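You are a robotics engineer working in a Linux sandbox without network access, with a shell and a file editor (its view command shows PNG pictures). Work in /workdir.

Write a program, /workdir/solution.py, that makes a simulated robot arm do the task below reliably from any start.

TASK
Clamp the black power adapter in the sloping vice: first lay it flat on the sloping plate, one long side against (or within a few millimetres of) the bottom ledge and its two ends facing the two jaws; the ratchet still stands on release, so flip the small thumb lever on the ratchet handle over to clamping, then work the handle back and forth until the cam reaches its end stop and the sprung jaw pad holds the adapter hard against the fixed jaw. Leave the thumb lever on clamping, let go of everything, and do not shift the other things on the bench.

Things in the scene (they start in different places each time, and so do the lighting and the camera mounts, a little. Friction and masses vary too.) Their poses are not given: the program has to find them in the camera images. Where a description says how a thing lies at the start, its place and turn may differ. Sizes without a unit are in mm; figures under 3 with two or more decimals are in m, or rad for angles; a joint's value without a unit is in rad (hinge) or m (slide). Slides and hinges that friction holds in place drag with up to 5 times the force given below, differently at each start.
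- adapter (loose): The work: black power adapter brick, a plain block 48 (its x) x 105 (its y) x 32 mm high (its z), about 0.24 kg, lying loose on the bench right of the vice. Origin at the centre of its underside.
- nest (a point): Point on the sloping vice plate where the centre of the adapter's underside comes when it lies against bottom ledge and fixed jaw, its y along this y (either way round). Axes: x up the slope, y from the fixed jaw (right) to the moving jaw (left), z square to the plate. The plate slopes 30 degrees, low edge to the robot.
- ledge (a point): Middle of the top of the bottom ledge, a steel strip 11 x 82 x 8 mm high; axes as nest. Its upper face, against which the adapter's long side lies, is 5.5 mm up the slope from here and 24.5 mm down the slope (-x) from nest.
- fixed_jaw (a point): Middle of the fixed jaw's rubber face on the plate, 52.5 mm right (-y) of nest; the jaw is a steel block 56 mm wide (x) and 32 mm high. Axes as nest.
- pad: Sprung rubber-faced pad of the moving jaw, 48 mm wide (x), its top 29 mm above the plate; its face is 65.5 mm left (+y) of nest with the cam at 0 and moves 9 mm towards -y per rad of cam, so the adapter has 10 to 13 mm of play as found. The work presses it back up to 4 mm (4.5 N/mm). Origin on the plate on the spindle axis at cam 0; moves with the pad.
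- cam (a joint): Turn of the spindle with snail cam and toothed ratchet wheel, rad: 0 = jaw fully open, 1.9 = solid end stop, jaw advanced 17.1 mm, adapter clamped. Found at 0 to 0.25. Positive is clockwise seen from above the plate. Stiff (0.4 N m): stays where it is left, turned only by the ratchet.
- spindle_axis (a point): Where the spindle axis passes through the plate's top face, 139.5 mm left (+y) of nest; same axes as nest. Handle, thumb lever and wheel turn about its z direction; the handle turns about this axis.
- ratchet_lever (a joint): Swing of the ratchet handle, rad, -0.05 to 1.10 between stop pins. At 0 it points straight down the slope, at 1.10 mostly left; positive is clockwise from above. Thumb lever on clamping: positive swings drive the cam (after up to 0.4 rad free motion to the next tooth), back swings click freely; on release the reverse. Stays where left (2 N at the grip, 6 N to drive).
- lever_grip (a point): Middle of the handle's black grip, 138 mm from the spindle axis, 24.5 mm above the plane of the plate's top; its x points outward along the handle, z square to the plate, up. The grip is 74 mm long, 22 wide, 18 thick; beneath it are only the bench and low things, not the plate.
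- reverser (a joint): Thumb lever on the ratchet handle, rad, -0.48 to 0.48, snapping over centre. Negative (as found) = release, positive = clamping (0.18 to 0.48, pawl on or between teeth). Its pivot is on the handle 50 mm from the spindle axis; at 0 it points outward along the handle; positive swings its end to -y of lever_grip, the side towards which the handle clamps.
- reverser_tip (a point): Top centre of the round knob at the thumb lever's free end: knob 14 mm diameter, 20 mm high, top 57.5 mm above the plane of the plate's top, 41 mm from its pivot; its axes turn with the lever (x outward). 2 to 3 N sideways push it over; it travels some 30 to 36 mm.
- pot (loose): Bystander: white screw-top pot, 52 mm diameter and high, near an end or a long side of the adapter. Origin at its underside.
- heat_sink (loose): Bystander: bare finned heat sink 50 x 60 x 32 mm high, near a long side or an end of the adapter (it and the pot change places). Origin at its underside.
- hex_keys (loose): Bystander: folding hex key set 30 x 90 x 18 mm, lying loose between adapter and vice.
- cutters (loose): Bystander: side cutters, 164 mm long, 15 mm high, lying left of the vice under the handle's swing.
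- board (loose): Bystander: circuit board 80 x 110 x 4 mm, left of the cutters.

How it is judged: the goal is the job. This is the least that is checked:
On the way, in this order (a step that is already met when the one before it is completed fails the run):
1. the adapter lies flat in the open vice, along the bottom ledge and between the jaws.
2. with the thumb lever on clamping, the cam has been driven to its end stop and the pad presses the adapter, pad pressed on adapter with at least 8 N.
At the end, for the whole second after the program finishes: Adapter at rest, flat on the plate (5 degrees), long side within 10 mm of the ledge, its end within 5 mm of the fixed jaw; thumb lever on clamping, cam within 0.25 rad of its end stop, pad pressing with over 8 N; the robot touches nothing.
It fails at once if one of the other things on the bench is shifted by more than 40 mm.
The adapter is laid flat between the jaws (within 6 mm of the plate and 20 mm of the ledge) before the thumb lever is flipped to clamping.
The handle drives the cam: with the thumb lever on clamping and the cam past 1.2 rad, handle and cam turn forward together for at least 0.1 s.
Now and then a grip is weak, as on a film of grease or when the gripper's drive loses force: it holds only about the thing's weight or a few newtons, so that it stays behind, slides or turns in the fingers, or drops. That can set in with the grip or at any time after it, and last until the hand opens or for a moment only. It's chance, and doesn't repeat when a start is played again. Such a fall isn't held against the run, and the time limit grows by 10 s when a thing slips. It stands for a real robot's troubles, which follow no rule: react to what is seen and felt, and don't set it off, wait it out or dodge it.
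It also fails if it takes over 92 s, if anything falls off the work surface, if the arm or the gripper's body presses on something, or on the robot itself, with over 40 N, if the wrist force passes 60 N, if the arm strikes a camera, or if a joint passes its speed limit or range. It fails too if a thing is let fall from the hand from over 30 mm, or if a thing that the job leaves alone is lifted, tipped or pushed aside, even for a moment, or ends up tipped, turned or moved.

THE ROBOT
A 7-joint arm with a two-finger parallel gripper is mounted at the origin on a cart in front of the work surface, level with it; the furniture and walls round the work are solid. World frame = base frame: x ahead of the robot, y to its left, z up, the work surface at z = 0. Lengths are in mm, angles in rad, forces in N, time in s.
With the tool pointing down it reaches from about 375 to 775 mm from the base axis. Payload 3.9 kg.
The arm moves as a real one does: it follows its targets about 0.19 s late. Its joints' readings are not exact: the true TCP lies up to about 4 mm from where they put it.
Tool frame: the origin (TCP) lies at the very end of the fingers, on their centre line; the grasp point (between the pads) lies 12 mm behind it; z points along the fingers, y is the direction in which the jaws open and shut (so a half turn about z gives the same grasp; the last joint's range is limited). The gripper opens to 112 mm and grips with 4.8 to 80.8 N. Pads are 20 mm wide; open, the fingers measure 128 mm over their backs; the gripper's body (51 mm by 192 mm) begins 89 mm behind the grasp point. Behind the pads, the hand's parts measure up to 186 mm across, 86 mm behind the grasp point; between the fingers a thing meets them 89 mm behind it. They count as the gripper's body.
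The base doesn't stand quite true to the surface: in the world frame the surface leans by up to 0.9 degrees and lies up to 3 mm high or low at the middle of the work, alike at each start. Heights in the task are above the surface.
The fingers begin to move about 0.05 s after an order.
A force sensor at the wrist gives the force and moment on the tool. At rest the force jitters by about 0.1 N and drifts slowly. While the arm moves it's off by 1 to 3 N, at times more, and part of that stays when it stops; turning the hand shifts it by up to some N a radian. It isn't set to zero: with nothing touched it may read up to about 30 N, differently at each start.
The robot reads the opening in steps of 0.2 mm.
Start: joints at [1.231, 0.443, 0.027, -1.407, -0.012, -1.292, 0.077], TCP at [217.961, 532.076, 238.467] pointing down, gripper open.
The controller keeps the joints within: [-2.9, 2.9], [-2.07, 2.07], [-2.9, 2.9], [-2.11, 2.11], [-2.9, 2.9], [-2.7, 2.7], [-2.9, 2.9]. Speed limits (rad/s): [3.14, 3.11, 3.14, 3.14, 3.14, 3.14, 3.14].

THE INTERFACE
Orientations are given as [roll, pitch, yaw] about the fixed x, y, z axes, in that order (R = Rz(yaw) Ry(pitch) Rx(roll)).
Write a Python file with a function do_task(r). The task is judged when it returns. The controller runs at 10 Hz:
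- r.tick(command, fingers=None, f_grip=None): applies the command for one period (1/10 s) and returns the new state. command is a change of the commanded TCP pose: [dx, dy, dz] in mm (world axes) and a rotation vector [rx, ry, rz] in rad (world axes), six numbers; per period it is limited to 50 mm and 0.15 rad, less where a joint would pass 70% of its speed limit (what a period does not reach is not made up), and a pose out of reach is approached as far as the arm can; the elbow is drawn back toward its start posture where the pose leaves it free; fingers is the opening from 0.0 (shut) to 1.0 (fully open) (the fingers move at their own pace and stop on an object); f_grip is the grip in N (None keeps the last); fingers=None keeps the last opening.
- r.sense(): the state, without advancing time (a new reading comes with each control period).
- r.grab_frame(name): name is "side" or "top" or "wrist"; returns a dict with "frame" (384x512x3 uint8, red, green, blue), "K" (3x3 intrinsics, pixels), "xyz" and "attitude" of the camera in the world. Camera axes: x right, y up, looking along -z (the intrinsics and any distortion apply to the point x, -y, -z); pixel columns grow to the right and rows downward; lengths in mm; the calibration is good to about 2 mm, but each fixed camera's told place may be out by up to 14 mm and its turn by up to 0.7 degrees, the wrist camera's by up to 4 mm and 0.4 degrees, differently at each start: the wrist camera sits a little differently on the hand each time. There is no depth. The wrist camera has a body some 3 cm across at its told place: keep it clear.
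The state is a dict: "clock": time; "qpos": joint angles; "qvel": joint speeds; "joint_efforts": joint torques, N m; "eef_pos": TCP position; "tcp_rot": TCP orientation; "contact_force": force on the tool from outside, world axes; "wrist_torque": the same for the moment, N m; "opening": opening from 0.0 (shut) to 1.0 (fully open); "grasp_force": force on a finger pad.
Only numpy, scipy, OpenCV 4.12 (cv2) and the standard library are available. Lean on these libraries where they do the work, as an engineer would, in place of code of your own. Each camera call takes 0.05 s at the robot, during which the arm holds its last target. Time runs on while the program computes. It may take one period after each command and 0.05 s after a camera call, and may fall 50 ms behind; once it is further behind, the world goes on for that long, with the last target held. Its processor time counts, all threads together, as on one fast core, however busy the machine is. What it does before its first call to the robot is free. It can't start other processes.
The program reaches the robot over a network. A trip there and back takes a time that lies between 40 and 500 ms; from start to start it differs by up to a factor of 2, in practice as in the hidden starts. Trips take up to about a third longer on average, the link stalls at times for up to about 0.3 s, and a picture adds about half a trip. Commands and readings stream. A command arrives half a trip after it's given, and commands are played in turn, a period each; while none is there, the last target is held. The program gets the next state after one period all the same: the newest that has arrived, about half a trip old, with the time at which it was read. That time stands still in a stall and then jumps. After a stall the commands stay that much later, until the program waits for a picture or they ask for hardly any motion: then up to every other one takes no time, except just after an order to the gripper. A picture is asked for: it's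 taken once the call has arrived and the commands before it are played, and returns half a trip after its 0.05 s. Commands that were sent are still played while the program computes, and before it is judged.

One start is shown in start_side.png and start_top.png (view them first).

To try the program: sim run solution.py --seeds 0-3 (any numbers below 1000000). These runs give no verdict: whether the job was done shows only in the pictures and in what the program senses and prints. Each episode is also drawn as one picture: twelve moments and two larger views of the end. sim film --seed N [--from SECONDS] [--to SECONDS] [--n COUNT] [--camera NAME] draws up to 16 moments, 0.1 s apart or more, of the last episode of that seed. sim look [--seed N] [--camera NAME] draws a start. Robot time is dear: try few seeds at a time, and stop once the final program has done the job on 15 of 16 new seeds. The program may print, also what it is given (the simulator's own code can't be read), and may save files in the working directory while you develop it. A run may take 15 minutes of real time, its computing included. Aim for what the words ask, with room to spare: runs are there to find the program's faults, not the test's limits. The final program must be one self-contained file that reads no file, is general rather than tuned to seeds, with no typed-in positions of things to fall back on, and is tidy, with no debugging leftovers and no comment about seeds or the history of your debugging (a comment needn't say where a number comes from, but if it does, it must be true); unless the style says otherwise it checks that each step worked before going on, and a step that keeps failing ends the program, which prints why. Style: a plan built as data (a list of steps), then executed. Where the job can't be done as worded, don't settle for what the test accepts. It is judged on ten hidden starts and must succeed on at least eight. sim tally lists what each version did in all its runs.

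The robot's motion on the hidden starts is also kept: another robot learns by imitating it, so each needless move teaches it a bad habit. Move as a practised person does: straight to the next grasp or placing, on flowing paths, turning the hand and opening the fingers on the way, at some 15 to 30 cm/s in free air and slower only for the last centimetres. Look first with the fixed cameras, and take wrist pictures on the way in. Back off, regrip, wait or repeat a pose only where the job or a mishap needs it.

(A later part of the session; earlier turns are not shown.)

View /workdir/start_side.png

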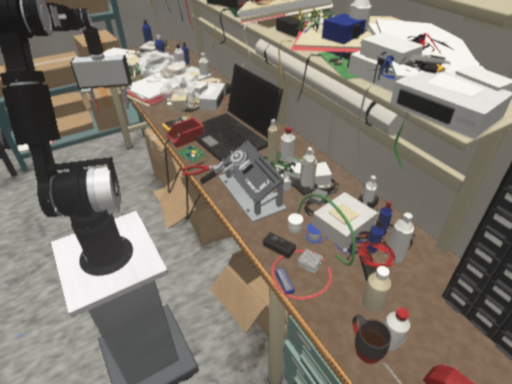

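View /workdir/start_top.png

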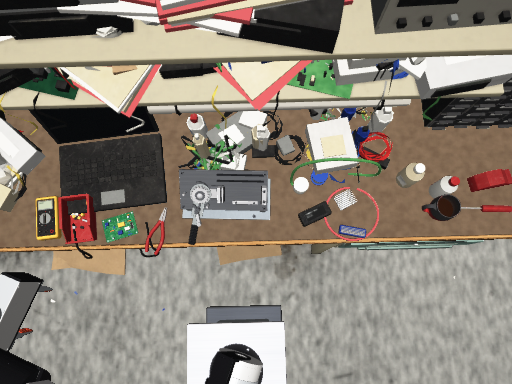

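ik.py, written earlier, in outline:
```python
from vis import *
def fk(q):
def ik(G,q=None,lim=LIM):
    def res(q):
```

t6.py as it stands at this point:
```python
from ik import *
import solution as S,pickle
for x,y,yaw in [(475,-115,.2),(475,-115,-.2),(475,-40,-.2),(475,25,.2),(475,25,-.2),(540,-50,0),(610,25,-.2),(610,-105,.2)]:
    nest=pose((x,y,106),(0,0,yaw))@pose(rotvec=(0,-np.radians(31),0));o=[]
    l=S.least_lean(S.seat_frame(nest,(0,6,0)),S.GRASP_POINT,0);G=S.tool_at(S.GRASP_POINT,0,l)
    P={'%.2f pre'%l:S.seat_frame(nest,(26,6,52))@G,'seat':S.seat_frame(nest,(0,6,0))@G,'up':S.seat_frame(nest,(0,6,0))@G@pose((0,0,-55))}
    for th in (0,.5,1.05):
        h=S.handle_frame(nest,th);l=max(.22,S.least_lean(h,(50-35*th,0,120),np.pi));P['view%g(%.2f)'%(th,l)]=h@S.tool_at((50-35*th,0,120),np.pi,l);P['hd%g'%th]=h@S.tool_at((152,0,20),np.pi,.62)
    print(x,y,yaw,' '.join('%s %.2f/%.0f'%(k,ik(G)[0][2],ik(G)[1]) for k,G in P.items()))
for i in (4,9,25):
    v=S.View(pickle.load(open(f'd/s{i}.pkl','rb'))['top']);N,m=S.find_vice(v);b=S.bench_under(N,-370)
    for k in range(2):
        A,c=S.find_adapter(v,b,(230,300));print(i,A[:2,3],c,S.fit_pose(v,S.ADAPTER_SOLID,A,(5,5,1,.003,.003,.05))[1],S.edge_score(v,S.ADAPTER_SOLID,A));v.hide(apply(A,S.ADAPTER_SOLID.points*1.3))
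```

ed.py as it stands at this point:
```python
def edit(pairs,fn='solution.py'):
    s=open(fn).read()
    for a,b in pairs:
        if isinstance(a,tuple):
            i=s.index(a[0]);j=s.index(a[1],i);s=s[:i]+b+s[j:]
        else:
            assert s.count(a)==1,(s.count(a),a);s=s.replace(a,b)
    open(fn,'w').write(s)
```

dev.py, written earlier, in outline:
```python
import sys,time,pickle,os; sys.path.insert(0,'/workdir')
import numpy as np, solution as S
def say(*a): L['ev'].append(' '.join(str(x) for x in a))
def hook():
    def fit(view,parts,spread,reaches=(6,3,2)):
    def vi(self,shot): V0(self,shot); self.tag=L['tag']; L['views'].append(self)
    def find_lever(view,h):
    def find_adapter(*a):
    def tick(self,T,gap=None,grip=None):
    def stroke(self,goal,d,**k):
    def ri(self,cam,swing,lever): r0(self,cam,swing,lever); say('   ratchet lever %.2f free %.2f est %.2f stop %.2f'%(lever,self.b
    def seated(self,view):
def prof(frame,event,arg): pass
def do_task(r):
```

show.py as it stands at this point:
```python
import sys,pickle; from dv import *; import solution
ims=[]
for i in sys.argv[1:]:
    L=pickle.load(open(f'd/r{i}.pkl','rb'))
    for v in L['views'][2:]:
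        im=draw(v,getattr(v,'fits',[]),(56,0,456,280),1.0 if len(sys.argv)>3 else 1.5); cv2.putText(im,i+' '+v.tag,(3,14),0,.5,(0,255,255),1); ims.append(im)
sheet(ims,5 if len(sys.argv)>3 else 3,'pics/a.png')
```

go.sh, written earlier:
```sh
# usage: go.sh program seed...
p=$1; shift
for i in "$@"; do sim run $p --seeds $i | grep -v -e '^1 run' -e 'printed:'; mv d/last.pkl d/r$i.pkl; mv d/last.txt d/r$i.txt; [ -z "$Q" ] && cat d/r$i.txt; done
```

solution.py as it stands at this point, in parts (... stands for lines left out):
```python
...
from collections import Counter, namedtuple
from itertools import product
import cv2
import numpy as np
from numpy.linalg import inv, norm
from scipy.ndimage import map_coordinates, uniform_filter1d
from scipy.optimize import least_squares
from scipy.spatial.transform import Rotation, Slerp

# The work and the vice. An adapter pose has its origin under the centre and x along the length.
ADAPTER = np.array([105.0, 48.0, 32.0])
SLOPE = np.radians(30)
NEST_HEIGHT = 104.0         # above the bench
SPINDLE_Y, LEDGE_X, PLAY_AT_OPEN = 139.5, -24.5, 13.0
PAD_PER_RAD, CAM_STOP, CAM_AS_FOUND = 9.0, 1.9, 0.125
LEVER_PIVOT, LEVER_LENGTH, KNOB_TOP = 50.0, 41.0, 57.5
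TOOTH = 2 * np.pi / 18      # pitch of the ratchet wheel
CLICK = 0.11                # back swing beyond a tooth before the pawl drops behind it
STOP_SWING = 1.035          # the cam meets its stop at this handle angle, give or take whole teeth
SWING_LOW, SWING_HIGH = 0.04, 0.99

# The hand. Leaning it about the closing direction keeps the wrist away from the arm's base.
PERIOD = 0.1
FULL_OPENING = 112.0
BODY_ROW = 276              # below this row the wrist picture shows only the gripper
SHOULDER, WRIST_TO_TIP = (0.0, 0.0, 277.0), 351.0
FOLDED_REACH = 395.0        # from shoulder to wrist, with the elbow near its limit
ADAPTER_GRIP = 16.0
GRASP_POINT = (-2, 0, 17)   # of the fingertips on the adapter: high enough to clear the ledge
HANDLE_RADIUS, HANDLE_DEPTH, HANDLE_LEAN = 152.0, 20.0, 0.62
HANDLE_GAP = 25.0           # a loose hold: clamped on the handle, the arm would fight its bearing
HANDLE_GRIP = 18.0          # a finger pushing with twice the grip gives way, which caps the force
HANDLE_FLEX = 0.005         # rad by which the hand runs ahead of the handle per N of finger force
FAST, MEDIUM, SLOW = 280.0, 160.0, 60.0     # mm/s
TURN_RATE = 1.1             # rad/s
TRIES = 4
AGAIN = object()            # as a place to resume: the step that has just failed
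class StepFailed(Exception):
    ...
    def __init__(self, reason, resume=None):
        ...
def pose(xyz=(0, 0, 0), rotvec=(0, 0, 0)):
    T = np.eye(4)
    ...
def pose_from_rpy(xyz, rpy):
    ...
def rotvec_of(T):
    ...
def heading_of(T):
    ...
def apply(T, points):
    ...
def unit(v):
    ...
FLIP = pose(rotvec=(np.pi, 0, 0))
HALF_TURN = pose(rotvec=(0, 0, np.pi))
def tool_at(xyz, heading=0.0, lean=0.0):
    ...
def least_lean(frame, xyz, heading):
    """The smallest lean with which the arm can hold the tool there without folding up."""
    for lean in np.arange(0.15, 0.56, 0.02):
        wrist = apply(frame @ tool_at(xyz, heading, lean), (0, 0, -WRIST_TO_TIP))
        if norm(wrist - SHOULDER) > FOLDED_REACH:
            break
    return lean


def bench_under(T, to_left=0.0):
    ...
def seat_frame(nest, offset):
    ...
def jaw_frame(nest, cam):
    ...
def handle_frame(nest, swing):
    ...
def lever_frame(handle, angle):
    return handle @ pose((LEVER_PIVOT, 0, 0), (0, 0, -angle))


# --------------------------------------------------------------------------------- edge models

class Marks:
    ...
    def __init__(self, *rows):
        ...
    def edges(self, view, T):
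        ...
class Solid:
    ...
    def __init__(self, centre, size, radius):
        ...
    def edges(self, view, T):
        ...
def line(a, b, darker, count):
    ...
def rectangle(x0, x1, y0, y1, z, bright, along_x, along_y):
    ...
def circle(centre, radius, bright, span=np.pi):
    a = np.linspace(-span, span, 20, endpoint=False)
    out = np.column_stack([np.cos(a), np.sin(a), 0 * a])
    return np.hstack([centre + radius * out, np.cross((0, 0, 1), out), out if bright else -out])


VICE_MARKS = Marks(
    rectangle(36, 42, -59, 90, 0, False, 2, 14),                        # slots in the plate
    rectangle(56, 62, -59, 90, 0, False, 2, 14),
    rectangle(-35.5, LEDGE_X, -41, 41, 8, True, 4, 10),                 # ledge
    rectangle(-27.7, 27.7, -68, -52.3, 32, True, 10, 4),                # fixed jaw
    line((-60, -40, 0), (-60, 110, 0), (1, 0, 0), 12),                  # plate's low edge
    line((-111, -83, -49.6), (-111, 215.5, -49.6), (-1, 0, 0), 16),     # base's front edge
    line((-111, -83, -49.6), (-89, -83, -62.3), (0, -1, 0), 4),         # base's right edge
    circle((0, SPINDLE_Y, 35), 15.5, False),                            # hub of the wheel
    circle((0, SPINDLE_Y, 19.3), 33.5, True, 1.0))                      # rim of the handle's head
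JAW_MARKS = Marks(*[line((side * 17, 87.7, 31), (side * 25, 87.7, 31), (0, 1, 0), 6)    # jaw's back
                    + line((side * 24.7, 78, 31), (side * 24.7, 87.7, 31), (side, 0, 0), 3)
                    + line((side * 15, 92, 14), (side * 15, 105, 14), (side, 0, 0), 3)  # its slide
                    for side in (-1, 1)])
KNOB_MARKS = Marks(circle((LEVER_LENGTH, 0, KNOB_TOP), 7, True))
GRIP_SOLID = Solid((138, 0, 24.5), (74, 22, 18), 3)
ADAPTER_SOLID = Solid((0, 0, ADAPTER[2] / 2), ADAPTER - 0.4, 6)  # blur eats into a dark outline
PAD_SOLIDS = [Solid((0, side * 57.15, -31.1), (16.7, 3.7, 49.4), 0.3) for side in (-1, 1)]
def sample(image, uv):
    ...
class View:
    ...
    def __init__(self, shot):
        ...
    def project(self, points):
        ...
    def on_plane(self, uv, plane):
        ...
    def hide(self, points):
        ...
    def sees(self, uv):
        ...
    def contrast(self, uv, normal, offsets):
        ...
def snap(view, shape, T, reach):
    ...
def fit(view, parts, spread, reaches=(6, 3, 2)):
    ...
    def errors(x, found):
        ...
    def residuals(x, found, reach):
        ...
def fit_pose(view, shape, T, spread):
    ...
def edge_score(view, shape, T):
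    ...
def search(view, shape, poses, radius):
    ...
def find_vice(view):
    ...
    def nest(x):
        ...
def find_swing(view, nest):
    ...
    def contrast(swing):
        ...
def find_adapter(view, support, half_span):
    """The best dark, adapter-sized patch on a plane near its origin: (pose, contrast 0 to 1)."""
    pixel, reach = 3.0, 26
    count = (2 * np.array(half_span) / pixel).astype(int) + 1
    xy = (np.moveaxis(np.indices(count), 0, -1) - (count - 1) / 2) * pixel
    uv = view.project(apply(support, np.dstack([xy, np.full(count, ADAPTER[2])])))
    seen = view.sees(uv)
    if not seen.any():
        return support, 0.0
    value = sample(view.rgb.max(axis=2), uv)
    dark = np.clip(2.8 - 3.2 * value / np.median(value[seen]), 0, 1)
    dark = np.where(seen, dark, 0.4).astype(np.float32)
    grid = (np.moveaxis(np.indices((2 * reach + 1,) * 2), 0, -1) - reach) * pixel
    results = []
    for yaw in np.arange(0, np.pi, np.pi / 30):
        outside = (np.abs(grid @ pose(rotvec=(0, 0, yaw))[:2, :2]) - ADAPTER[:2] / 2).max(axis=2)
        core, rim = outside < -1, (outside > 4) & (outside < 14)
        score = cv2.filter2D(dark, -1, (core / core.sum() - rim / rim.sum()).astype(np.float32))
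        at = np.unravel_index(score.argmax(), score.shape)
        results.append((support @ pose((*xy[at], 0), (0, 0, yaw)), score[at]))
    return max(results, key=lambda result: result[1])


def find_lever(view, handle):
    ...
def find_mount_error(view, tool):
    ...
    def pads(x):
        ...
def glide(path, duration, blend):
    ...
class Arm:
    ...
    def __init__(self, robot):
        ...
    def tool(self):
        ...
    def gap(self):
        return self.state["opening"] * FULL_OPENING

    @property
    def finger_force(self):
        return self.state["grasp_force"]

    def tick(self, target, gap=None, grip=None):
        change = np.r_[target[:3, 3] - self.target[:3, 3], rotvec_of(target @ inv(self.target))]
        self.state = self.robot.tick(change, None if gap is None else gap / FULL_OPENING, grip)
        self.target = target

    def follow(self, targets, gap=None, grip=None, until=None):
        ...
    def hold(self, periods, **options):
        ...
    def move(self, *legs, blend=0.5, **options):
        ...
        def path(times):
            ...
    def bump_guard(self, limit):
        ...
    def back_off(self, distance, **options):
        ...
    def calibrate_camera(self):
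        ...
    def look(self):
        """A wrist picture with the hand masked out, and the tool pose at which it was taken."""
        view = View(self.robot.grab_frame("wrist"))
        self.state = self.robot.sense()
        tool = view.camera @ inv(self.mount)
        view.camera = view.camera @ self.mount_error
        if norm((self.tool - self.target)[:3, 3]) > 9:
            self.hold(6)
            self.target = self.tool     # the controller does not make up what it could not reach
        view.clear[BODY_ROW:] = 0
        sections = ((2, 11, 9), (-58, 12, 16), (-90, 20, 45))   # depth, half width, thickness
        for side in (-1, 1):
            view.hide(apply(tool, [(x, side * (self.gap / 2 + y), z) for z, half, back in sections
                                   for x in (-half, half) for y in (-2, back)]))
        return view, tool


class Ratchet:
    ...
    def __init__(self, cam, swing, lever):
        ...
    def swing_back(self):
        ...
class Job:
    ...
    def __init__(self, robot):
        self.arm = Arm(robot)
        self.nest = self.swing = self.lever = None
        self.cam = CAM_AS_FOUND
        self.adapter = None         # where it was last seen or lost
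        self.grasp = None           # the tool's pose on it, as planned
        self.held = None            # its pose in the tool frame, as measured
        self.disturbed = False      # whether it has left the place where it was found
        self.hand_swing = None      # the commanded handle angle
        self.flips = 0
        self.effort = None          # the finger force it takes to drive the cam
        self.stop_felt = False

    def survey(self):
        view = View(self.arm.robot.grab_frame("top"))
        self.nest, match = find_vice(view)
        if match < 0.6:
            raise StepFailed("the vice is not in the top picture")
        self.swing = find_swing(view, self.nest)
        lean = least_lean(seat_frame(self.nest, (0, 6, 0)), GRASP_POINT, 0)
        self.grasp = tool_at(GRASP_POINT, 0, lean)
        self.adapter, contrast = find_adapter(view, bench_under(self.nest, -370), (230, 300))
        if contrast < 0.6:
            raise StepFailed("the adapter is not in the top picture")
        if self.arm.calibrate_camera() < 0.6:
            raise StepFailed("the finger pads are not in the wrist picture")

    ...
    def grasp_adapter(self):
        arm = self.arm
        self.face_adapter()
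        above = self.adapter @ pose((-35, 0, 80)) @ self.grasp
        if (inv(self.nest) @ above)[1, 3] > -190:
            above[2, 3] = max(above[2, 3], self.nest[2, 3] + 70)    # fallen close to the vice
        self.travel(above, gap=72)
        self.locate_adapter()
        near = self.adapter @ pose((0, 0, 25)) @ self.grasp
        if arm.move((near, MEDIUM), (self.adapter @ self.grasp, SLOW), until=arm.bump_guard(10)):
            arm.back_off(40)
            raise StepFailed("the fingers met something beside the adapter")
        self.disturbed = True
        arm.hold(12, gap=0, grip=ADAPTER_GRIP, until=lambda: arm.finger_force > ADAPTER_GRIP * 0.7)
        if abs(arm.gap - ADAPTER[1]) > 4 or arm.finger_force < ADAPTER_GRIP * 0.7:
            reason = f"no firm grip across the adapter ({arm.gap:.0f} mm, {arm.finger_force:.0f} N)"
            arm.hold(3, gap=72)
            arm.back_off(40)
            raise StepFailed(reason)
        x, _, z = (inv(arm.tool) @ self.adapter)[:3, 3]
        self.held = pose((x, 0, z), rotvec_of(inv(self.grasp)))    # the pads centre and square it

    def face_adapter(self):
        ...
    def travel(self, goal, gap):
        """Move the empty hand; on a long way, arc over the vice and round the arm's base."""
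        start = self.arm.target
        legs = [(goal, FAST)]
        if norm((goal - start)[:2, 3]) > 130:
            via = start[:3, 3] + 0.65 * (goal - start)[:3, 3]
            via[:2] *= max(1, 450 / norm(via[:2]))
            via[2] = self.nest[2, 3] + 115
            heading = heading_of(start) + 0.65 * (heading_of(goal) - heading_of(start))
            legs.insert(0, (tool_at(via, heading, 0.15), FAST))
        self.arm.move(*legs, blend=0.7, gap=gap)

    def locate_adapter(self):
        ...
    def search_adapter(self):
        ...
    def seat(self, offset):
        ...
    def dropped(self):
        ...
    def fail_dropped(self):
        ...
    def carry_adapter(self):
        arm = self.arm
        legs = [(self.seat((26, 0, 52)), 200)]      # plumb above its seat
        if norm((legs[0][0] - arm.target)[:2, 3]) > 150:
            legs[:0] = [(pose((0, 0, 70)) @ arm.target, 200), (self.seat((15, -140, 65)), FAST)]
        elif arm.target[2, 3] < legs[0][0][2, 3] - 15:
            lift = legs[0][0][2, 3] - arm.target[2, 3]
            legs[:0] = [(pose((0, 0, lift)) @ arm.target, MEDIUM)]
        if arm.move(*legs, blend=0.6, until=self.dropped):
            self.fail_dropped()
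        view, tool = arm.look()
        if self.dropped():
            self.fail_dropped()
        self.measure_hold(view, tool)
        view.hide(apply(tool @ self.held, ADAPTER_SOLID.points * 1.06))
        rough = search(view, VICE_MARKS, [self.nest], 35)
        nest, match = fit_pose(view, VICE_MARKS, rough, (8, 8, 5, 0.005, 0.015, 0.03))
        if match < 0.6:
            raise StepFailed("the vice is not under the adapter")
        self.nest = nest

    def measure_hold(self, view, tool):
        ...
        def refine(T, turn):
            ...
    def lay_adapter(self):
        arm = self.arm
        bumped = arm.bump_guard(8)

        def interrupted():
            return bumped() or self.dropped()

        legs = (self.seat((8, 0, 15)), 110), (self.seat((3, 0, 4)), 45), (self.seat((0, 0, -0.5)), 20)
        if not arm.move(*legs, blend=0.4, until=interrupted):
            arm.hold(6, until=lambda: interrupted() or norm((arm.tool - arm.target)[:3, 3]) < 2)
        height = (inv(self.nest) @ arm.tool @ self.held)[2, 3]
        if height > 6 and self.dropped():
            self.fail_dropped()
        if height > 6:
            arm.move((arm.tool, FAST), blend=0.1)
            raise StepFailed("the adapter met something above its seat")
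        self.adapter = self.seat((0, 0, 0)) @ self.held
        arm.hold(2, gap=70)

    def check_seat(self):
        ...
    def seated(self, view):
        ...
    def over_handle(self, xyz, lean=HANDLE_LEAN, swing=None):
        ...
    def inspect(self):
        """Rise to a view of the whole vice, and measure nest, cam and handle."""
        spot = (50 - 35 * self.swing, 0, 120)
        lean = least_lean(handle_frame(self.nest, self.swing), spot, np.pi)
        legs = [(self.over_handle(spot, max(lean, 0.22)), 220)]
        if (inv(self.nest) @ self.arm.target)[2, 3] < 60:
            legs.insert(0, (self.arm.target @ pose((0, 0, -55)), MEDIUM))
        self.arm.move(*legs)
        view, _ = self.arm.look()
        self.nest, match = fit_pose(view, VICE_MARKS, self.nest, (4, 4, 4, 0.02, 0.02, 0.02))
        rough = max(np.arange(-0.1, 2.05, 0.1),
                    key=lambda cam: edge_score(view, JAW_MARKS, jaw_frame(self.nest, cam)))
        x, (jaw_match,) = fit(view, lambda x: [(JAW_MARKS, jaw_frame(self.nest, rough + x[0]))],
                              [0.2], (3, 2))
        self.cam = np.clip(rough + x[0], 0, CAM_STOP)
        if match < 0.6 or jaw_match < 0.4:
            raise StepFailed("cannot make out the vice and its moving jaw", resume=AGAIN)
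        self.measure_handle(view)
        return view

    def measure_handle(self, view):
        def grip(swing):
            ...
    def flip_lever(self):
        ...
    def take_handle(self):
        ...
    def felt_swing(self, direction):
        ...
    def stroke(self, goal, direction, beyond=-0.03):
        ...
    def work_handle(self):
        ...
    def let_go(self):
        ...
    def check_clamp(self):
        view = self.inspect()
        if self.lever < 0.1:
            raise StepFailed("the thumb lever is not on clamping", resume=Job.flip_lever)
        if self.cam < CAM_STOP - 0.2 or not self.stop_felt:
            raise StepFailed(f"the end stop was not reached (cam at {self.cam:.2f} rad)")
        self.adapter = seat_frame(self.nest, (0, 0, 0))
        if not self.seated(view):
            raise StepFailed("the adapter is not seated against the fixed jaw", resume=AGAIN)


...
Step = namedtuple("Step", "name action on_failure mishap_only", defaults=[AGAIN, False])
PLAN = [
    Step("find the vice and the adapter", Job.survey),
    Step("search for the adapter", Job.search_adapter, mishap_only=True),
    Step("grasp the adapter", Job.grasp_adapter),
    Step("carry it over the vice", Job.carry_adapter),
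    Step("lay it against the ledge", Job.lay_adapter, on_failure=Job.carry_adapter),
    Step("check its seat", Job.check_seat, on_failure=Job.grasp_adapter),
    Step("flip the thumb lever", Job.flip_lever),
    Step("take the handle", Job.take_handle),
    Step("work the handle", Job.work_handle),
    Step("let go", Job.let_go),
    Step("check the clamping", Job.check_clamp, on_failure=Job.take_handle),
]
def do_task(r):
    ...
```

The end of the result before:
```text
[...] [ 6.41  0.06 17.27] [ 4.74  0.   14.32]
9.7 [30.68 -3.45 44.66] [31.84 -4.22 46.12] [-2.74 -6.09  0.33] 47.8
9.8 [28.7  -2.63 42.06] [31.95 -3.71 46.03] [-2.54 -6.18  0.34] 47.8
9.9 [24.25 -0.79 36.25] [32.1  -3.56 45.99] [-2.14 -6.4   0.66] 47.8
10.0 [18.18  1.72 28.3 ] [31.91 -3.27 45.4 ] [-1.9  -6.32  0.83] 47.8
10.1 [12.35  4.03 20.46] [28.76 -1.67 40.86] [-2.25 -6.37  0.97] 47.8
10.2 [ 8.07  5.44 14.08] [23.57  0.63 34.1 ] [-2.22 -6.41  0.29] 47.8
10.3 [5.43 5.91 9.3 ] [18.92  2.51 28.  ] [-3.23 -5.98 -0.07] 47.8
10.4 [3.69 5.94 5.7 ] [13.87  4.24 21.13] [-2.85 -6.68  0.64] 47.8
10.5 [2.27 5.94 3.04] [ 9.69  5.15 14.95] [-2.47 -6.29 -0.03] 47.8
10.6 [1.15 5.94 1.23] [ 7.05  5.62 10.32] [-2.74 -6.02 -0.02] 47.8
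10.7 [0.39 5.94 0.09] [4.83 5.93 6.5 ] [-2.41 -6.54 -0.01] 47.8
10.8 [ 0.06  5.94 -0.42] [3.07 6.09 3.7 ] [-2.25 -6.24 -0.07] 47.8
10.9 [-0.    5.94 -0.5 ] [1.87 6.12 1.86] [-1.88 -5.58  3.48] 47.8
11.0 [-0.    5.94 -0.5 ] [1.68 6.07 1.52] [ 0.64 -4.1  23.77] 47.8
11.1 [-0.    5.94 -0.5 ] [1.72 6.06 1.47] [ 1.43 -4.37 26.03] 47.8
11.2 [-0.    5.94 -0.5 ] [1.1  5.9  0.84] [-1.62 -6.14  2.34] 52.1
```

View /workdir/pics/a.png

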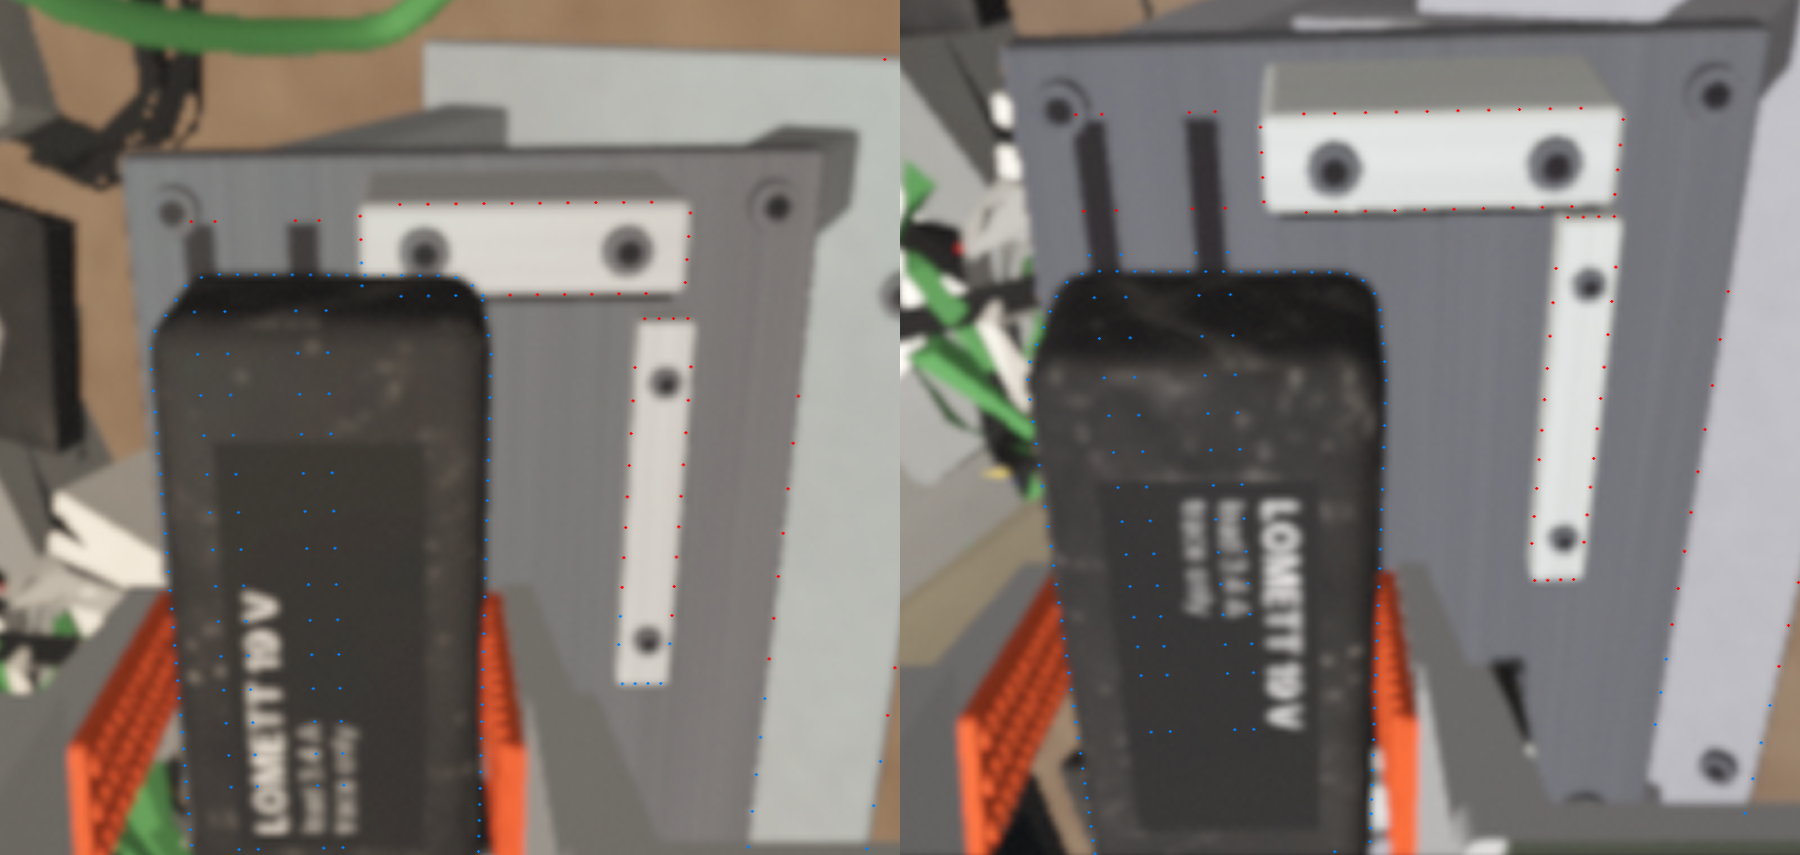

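```bash
cd /workdir; cat > t6.py <<'E'
from ik import *
import solution as S
rng=np.random.default_rng(0)
for lean in (.25,.33):
    bad=[]
    for x in (485,500):
      for y in (-120,-70,-20,25):
        for yaw in (-.19,0,.19):
            nest=pose((x,y,107),(0,0,yaw))@pose(rotvec=(0,-np.radians(31.3),0));G=S.tool_at(S.GRASP_POINT,0,lean)
            q,e=ik(S.seat_frame(nest,(0,6,0))@G@pose((0,0,-30)))
            if q[2]<-1.1: bad.append((x,y,yaw,round(q[2],2).item(),round(e,1).item()))
    print(lean,bad)
    for p in [(475,-525),(575,-445)]:
        q,e=ik(pose((*p,0),(0,0,np.arctan2(p[1],p[0])))@S.tool_at(S.GRASP_POINT,0,lean),np.array([-.6,1.1,0,-.8,0,-1.6,0]));print('  pick',q,e)
E
python3 t6.py
```

```text
0.25 [(485, -20, -0.19, -1.41, 6.1), (485, 25, -0.19, -1.42, 11.2), (485, 25, 0, -1.17, 0.0), (500, 25, -0.19, -1.39, 0.4)]
  pick [-0.76  1.16 -0.09 -0.71  0.09 -1.53  0.01] 0.0009657861660209064
  pick [-0.61  1.2  -0.01 -0.59  0.02 -1.6   0.04] 0.0012412468683851779
0.33 [(485, -20, -0.19, -1.39, 3.5), (485, 25, -0.19, -1.4, 12.0), (500, 25, -0.19, -1.38, 1.3)]
  pick [-0.79  1.24 -0.   -0.54  0.02 -1.7   0.05] 0.001476454128508136
  pick [-0.63  1.31  0.12 -0.36 -0.1  -1.8   0.07] 0.002569240027464129
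```

```bash
cd /workdir; python3 - <<'E'
from ed import edit
edit([
("NEST_HEIGHT = 104.0","NEST_HEIGHT = 106.0"),
("ADAPTER_GRIP = 16.0\nGRASP_POINT = (-2, 0, 17)   # of the fingertips on the adapter: high enough to clear the ledge\n","ADAPTER_GRIP, ADAPTER_LEAN = 16.0, 0.25\n"),
("FOLDED_REACH = 395.0        # from shoulder to wrist, with the elbow near its limit\n","FOLDED_REACH = 395.0        # from shoulder to wrist, with the elbow near its limit\nFULL_REACH = 790.0          # from the base's axis to the tool pointing down\n"),
("np.arange(0.15, 0.56, 0.02)","np.arange(0.22, 0.5, 0.02)"),
("""        lean = least_lean(handle_frame(self.nest, self.swing), spot, np.pi)
        legs = [(self.over_handle(spot, max(lean, 0.22)), 220)]""","""        lean = least_lean(handle_frame(self.nest, self.swing), spot, np.pi)
        legs = [(self.over_handle(spot, lean), 220)]"""),
("pose((0, 0, -55)), MEDIUM","pose((0, 0, -42)), MEDIUM"),
("        self.grasp = None           # the tool's pose on it, as planned\n        self.held = None            # its pose in the tool frame, as measured\n","        self.held = None            # its pose in the tool frame\n"),
("""        lean = least_lean(seat_frame(self.nest, (0, 6, 0)), GRASP_POINT, 0)
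        self.grasp = tool_at(GRASP_POINT, 0, lean)
""",""),
("(-35, 0, 80)) @ self.grasp","(-35, 0, 80)) @ GRASP"),
("(0, 0, 25)) @ self.grasp","(0, 0, 25)) @ GRASP"),
("(self.adapter @ self.grasp, SLOW)","(self.adapter @ GRASP, SLOW)"),
("rotvec_of(inv(self.grasp)))    #","rotvec_of(inv(GRASP)))     #"),
("tool_at(via, heading, 0.15)","tool_at(via, heading, 0.65 * ADAPTER_LEAN)"),
("(0, 0, -angle))\n","(0, 0, -angle))\n\n\nGRASP = tool_at((-2, 0, 17), lean=ADAPTER_LEAN)     # fingertips high enough to clear the ledge\n"),
("87.7, 31), (side * 25, 87.7, 31), (0, 1, 0), 6)    #","88, 31), (side * 25, 88, 31), (0, 1, 0), 6)        #"),
("(side * 24.7, 87.7, 31)","(side * 24.7, 88, 31)"),
("""    uv = view.project(apply(support, np.dstack([xy, np.full(count, ADAPTER[2])])))
""","""    points = apply(support, np.dstack([xy, np.full(count, ADAPTER[2])]))
    reachable = norm(points[..., :2], axis=2) < FULL_REACH
    uv = view.project(points)
"""),
("        at = np.unravel_index(score.argmax(), score.shape)\n","        at = np.unravel_index((score * reachable).argmax(), score.shape)\n"),
("(8, 8, 5, 0.005, 0.015, 0.03)","(8, 8, 4, 0.006, 0.015, 0.03)"),
("""        if norm((self.tool - self.target)[:3, 3]) > 9:
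            self.hold(6)
            self.target = self.tool     # the controller does not make up what it could not reach
""","""        if self.lag > 6 and not self.hold(7, until=lambda: self.lag < 3):
            self.target = self.tool     # the controller does not make up what it could not reach
"""),
("    def tick(self","""    @property
    def lag(self):
        return norm((self.tool - self.target)[:3, 3])

    def tick(self"""),
("norm((arm.tool - arm.target)[:3, 3]) < 2","arm.lag < 2"),
("the adapter is not seated against the fixed jaw","the adapter does not lie flat between the jaws"),
])
E
cat > mk.sh <<'E'
# mk.sh name tag first count gap : open the fingers to `gap` for `count` ticks from tick `first` of step `tag`
cat > $1.py <<X
import sys; sys.path.insert(0,'/workdir')
import dev
n=[0]
def meddle(arm,T,gap,grip):
    if dev.L['tag']=='$2' or n[0]>$3:
        n[0]+=1
        if $3<n[0]<=$3+$4: gap=$5
        elif n[0]==$3+$4+1 and gap is None and dev.L['tag']=='$2': gap=0
    return T,gap,grip
dev.L['meddle']=meddle
do_task=dev.do_task
X
E
bash mk.sh m1 carry_adapter 0 4 51; bash mk.sh m2 carry_adapter 10 2 54; bash mk.sh m3 carry_adapter 21 2 54
Q=1 bash go.sh m1.py 13; Q=1 bash go.sh m2.py 19;  Q=1 bash go.sh m3.py 20; for i in 13 19 20; do grep -v -e stroke -e lever -e GRIP -e JAW d/r$i.txt; done; python3 show.py 13 19 20
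```

View /workdir/pics/a.png

```text
seed 13: ran (36.31 s, 0.47 s of it while the program computed)
  peaks (forces smoothed over 0.04 s; joint_speed as a share of its limit): {'wrist_N': 29.91, 'joint_speed': 0.37}
    carry it over the vice: the adapter slipped out of the fingers
    Adapter clamped, cam seen at 1.87 rad.
seed 13 drawn, picture: /workdir/pics/film_43_13.png
seed 19: stopped at 10.80 s: the force at the wrist passed 60 N (10.8 s, 0.23 s of it while the program computed)
  peaks (forces smoothed over 0.04 s; joint_speed as a share of its limit): {'wrist_N': 60.86, 'joint_speed': 0.2}
    carry it over the vice: the adapter slipped out of the fingers
seed 19 drawn, picture: /workdir/pics/film_44_19.png
seed 20: stopped at 14.81 s: the arm or the gripper's body pressed on something with over 40 N (arm wrist1 on wall_shelves_c1) (14.81 s, 0.36 s of it while the program computed)
  peaks (forces smoothed over 0.04 s; joint_speed as a share of its limit): {'wrist_N': 26.36, 'joint_speed': 0.41}
    carry it over the vice: the adapter slipped out of the fingers
    grasp the adapter: the adapter is not under the hand
seed 20 drawn, picture: /workdir/pics/film_45_20.png
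   fit survey VICE_MARKS [ 0.91 -1.06  1.49] [0.96]
   patch [ 461.8  -404.33    0.  ] 0.97
   fit survey pads [-4.28  0.08  1.61 -0.03  0.   -0.32] [0.96 0.97]
0.0 survey dF 0.0 q4 0.00 nest [592.3    1.67 106.  ] swing 0.400 cam 0.12 lag [0. 0. 0.]
   patch [ 449.8  -419.33    0.  ] 0.91
   fit grasp_adapter ADAPTER_SOLID [ 1.95 -0.4   1.   -0.    0.02  0.82] [0.95]
6.6 grasp_adapter dF 15.9 q4 -1.77 nest [580.91 -11.43 106.  ] swing 0.400 cam 0.12 lag [-0.49  0.92 -1.7 ]
   FAILED the adapter slipped out of the fingers
7.4 carry_adapter dF 16.4 q4 -1.30 nest [580.91 -11.43 106.  ] swing 0.400 cam 0.12 lag [-14.35 -36.53 -57.3 ]
   patch [ 448.97 -421.3     0.  ] 0.91
   fit grasp_adapter ADAPTER_SOLID [ 4.03 -0.01  1.1   2.93 -0.51  1.03] [0.95]
   patch [580.91 -11.43 106.  ] 0.0
   fit grasp_adapter ADAPTER_SOLID [0. 0. 0. 0. 0. 0.] [0.]
10.3 grasp_adapter dF 5.2 q4 -1.38 nest [580.91 -11.43 106.  ] swing 0.400 cam 0.12 lag [0.3  0.12 0.77]
   fit carry_adapter ADAPTER_SOLID [ 1.97  0.12  1.53  0.08 -2.75  0.11] [0.74]
   fit carry_adapter ADAPTER_SOLID [ 2.48  0.13  1.6   0.06 -3.85  0.13] [0.75]
   fit carry_adapter ADAPTER_SOLID [ 4.45  0.08  1.66  0.08 -9.3   0.13] [0.76]
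   fit carry_adapter ADAPTER_SOLID [0.02 0.17 1.62 0.06 2.74 0.11] [0.75]
   fit carry_adapter ADAPTER_SOLID [ 0.47 -0.02  0.52  0.07 -7.12  0.09] [0.71]
   fit carry_adapter ADAPTER_SOLID [-1.04 -0.08 -0.55  0.08 -0.01  0.06] [0.73]
   fit carry_adapter VICE_MARKS [-0.26  0.11  1.76  0.63 -1.37  0.72] [0.95]
13.3 carry_adapter dF 16.2 q4 -2.03 nest [573.7   -7.02 107.39] swing 0.400 cam 0.12 lag [ 0.76 -1.36  4.82]
15.2 lay_adapter dF 17.0 q4 -2.09 nest [573.7   -7.02 107.39] swing 0.400 cam 0.12 lag [0.81 0.75 2.24]
   fit check_seat VICE_MARKS [ 1.62  2.6   0.86 -0.66 -0.13  0.26] [0.93]
   fit check_seat ADAPTER_SOLID [-1.95 -0.07 -0.36 -1.04 -0.73  0.15] [0.8]
   seated True [-5.3  -1.67 -1.15] [-1.17 -0.06 -0.1 ]
17.4 check_seat dF 15.9 q4 -2.09 nest [574.84  -4.5  108.97] swing 0.392 cam 0.02 lag [-0.44 -1.69  1.11]
22.2 take_handle dF 1.1 q4 -1.90 nest [574.84  -4.5  108.97] swing 0.404 cam 0.02 lag [0.01 0.95 0.72]
32.5 work_handle dF 22.6 q4 -1.94 nest [574.84  -4.5  108.97] swing 1.029 cam 0.02 lag [-13.69  -4.92 -10.3 ]
33.2 let_go dF 22.1 q4 -1.95 nest [574.84  -4.5  108.97] swing 1.029 cam 0.02 lag [15.95  5.78  3.36]
   fit check_clamp VICE_MARKS [-0.01 -0.49  0.58  0.03 -0.2  -0.01] [0.92]
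   fit check_clamp ADAPTER_SOLID [-3.92 -1.32 -1.39 -0.8  -0.08 -0.03] [0.91]
   seated True [-3.92 -1.32 -1.39] [-0.8  -0.08 -0.03]
34.9 check_clamp dF 2.0 q4 -1.97 nest [574.49  -4.96 109.46] swing 1.043 cam 1.87 lag [0.23 2.41 1.74]
   fit survey VICE_MARKS [ 1.36 -0.8   1.33] [0.95]
   patch [ 497.21 -329.56    0.  ] 0.97
   fit survey pads [-0.79 -0.31 -0.02 -0.06  0.21 -0.46] [0.91 0.97]
0.0 survey dF 0.0 q4 0.00 nest [564.71 -28.56 106.  ] swing 0.860 cam 0.12 lag [0. 0. 0.]
   patch [ 491.21 -347.56    0.  ] 0.89
   fit grasp_adapter ADAPTER_SOLID [ 0.8   0.27  0.06 -0.01  0.06  1.77] [1.]
6.5 grasp_adapter dF 21.3 q4 -1.74 nest [557.87 -46.49 106.  ] swing 0.860 cam 0.12 lag [-0.24  0.37 -0.73]
   FAILED the adapter slipped out of the fingers
8.0 carry_adapter dF 25.5 q4 -1.51 nest [557.87 -46.49 106.  ] swing 0.860 cam 0.12 lag [ -0.36 -29.48 -14.41]
   patch [ 502.85 -299.8     0.  ] 0.91
   fit grasp_adapter ADAPTER_SOLID [ 0.13 -0.71  0.99 -0.78  0.88  0.95] [0.99]
   patch [ 550.   -179.17  115.  ] 0.02
   fit grasp_adapter ADAPTER_SOLID [-1.35 -3.24  4.3   3.54  4.93 -1.38] [0.37]
10.7 grasp_adapter dF 45.2 q4 -1.65 nest [557.87 -46.49 106.  ] swing 0.860 cam 0.12 lag [-0.47  1.28 13.28]
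   fit survey VICE_MARKS [ 0.41 -1.47 -1.13] [0.97]
   patch [ 570.42 -436.27    0.  ] 0.89
   fit survey pads [-2.81  0.49  1.34  0.1   0.22 -0.12] [0.96 0.97]
0.0 survey dF 0.0 q4 0.00 nest [529.92 -60.27 106.  ] swing 0.270 cam 0.12 lag [0. 0. 0.]
   patch [ 576.42 -424.27    0.  ] 0.9
   fit grasp_adapter ADAPTER_SOLID [ 2.31 -1.74  2.59 -0.    0.02  2.23] [1.]
6.8 grasp_adapter dF 7.8 q4 -1.78 nest [535.97 -45.38 106.  ] swing 0.270 cam 0.12 lag [ 0.02  0.31 -0.07]
   FAILED the adapter slipped out of the fingers
9.5 carry_adapter dF 18.6 q4 -2.04 nest [535.97 -45.38 106.  ] swing 0.270 cam 0.12 lag [ -0.04 -13.49   3.76]
   patch [599.12 106.03   0.  ] 0.42
   fit grasp_adapter ADAPTER_SOLID [ 5.35 -1.98  1.15 -3.32  6.61 -2.92] [0.27]
   patch [ 589.2  -107.32  136.  ] 0.26
   fit grasp_adapter ADAPTER_SOLID [  3.64  -0.43  -3.26   3.75 -11.24   2.45] [0.21]
   FAILED the adapter is not under the hand
10.6 grasp_adapter dF 1.8 q4 -2.09 nest [535.97 -45.38 106.  ] swing 0.270 cam 0.12 lag [ 1.98 -1.03  0.9 ]
   patch [ 717.47 -132.38    0.  ] 0.66
   patch [447.64  81.86  56.5 ] 0.54
12.9 search_adapter dF 3.0 q4 -2.10 nest [535.97 -45.38 106.  ] swing 0.270 cam 0.12 lag [ 4.09 -1.41  4.37]
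14.7 grasp_adapter dF 3.2 q4 -2.09 nest [535.97 -45.38 106.  ] swing 0.270 cam 0.12 lag [-63.91  28.94  11.3 ]
```

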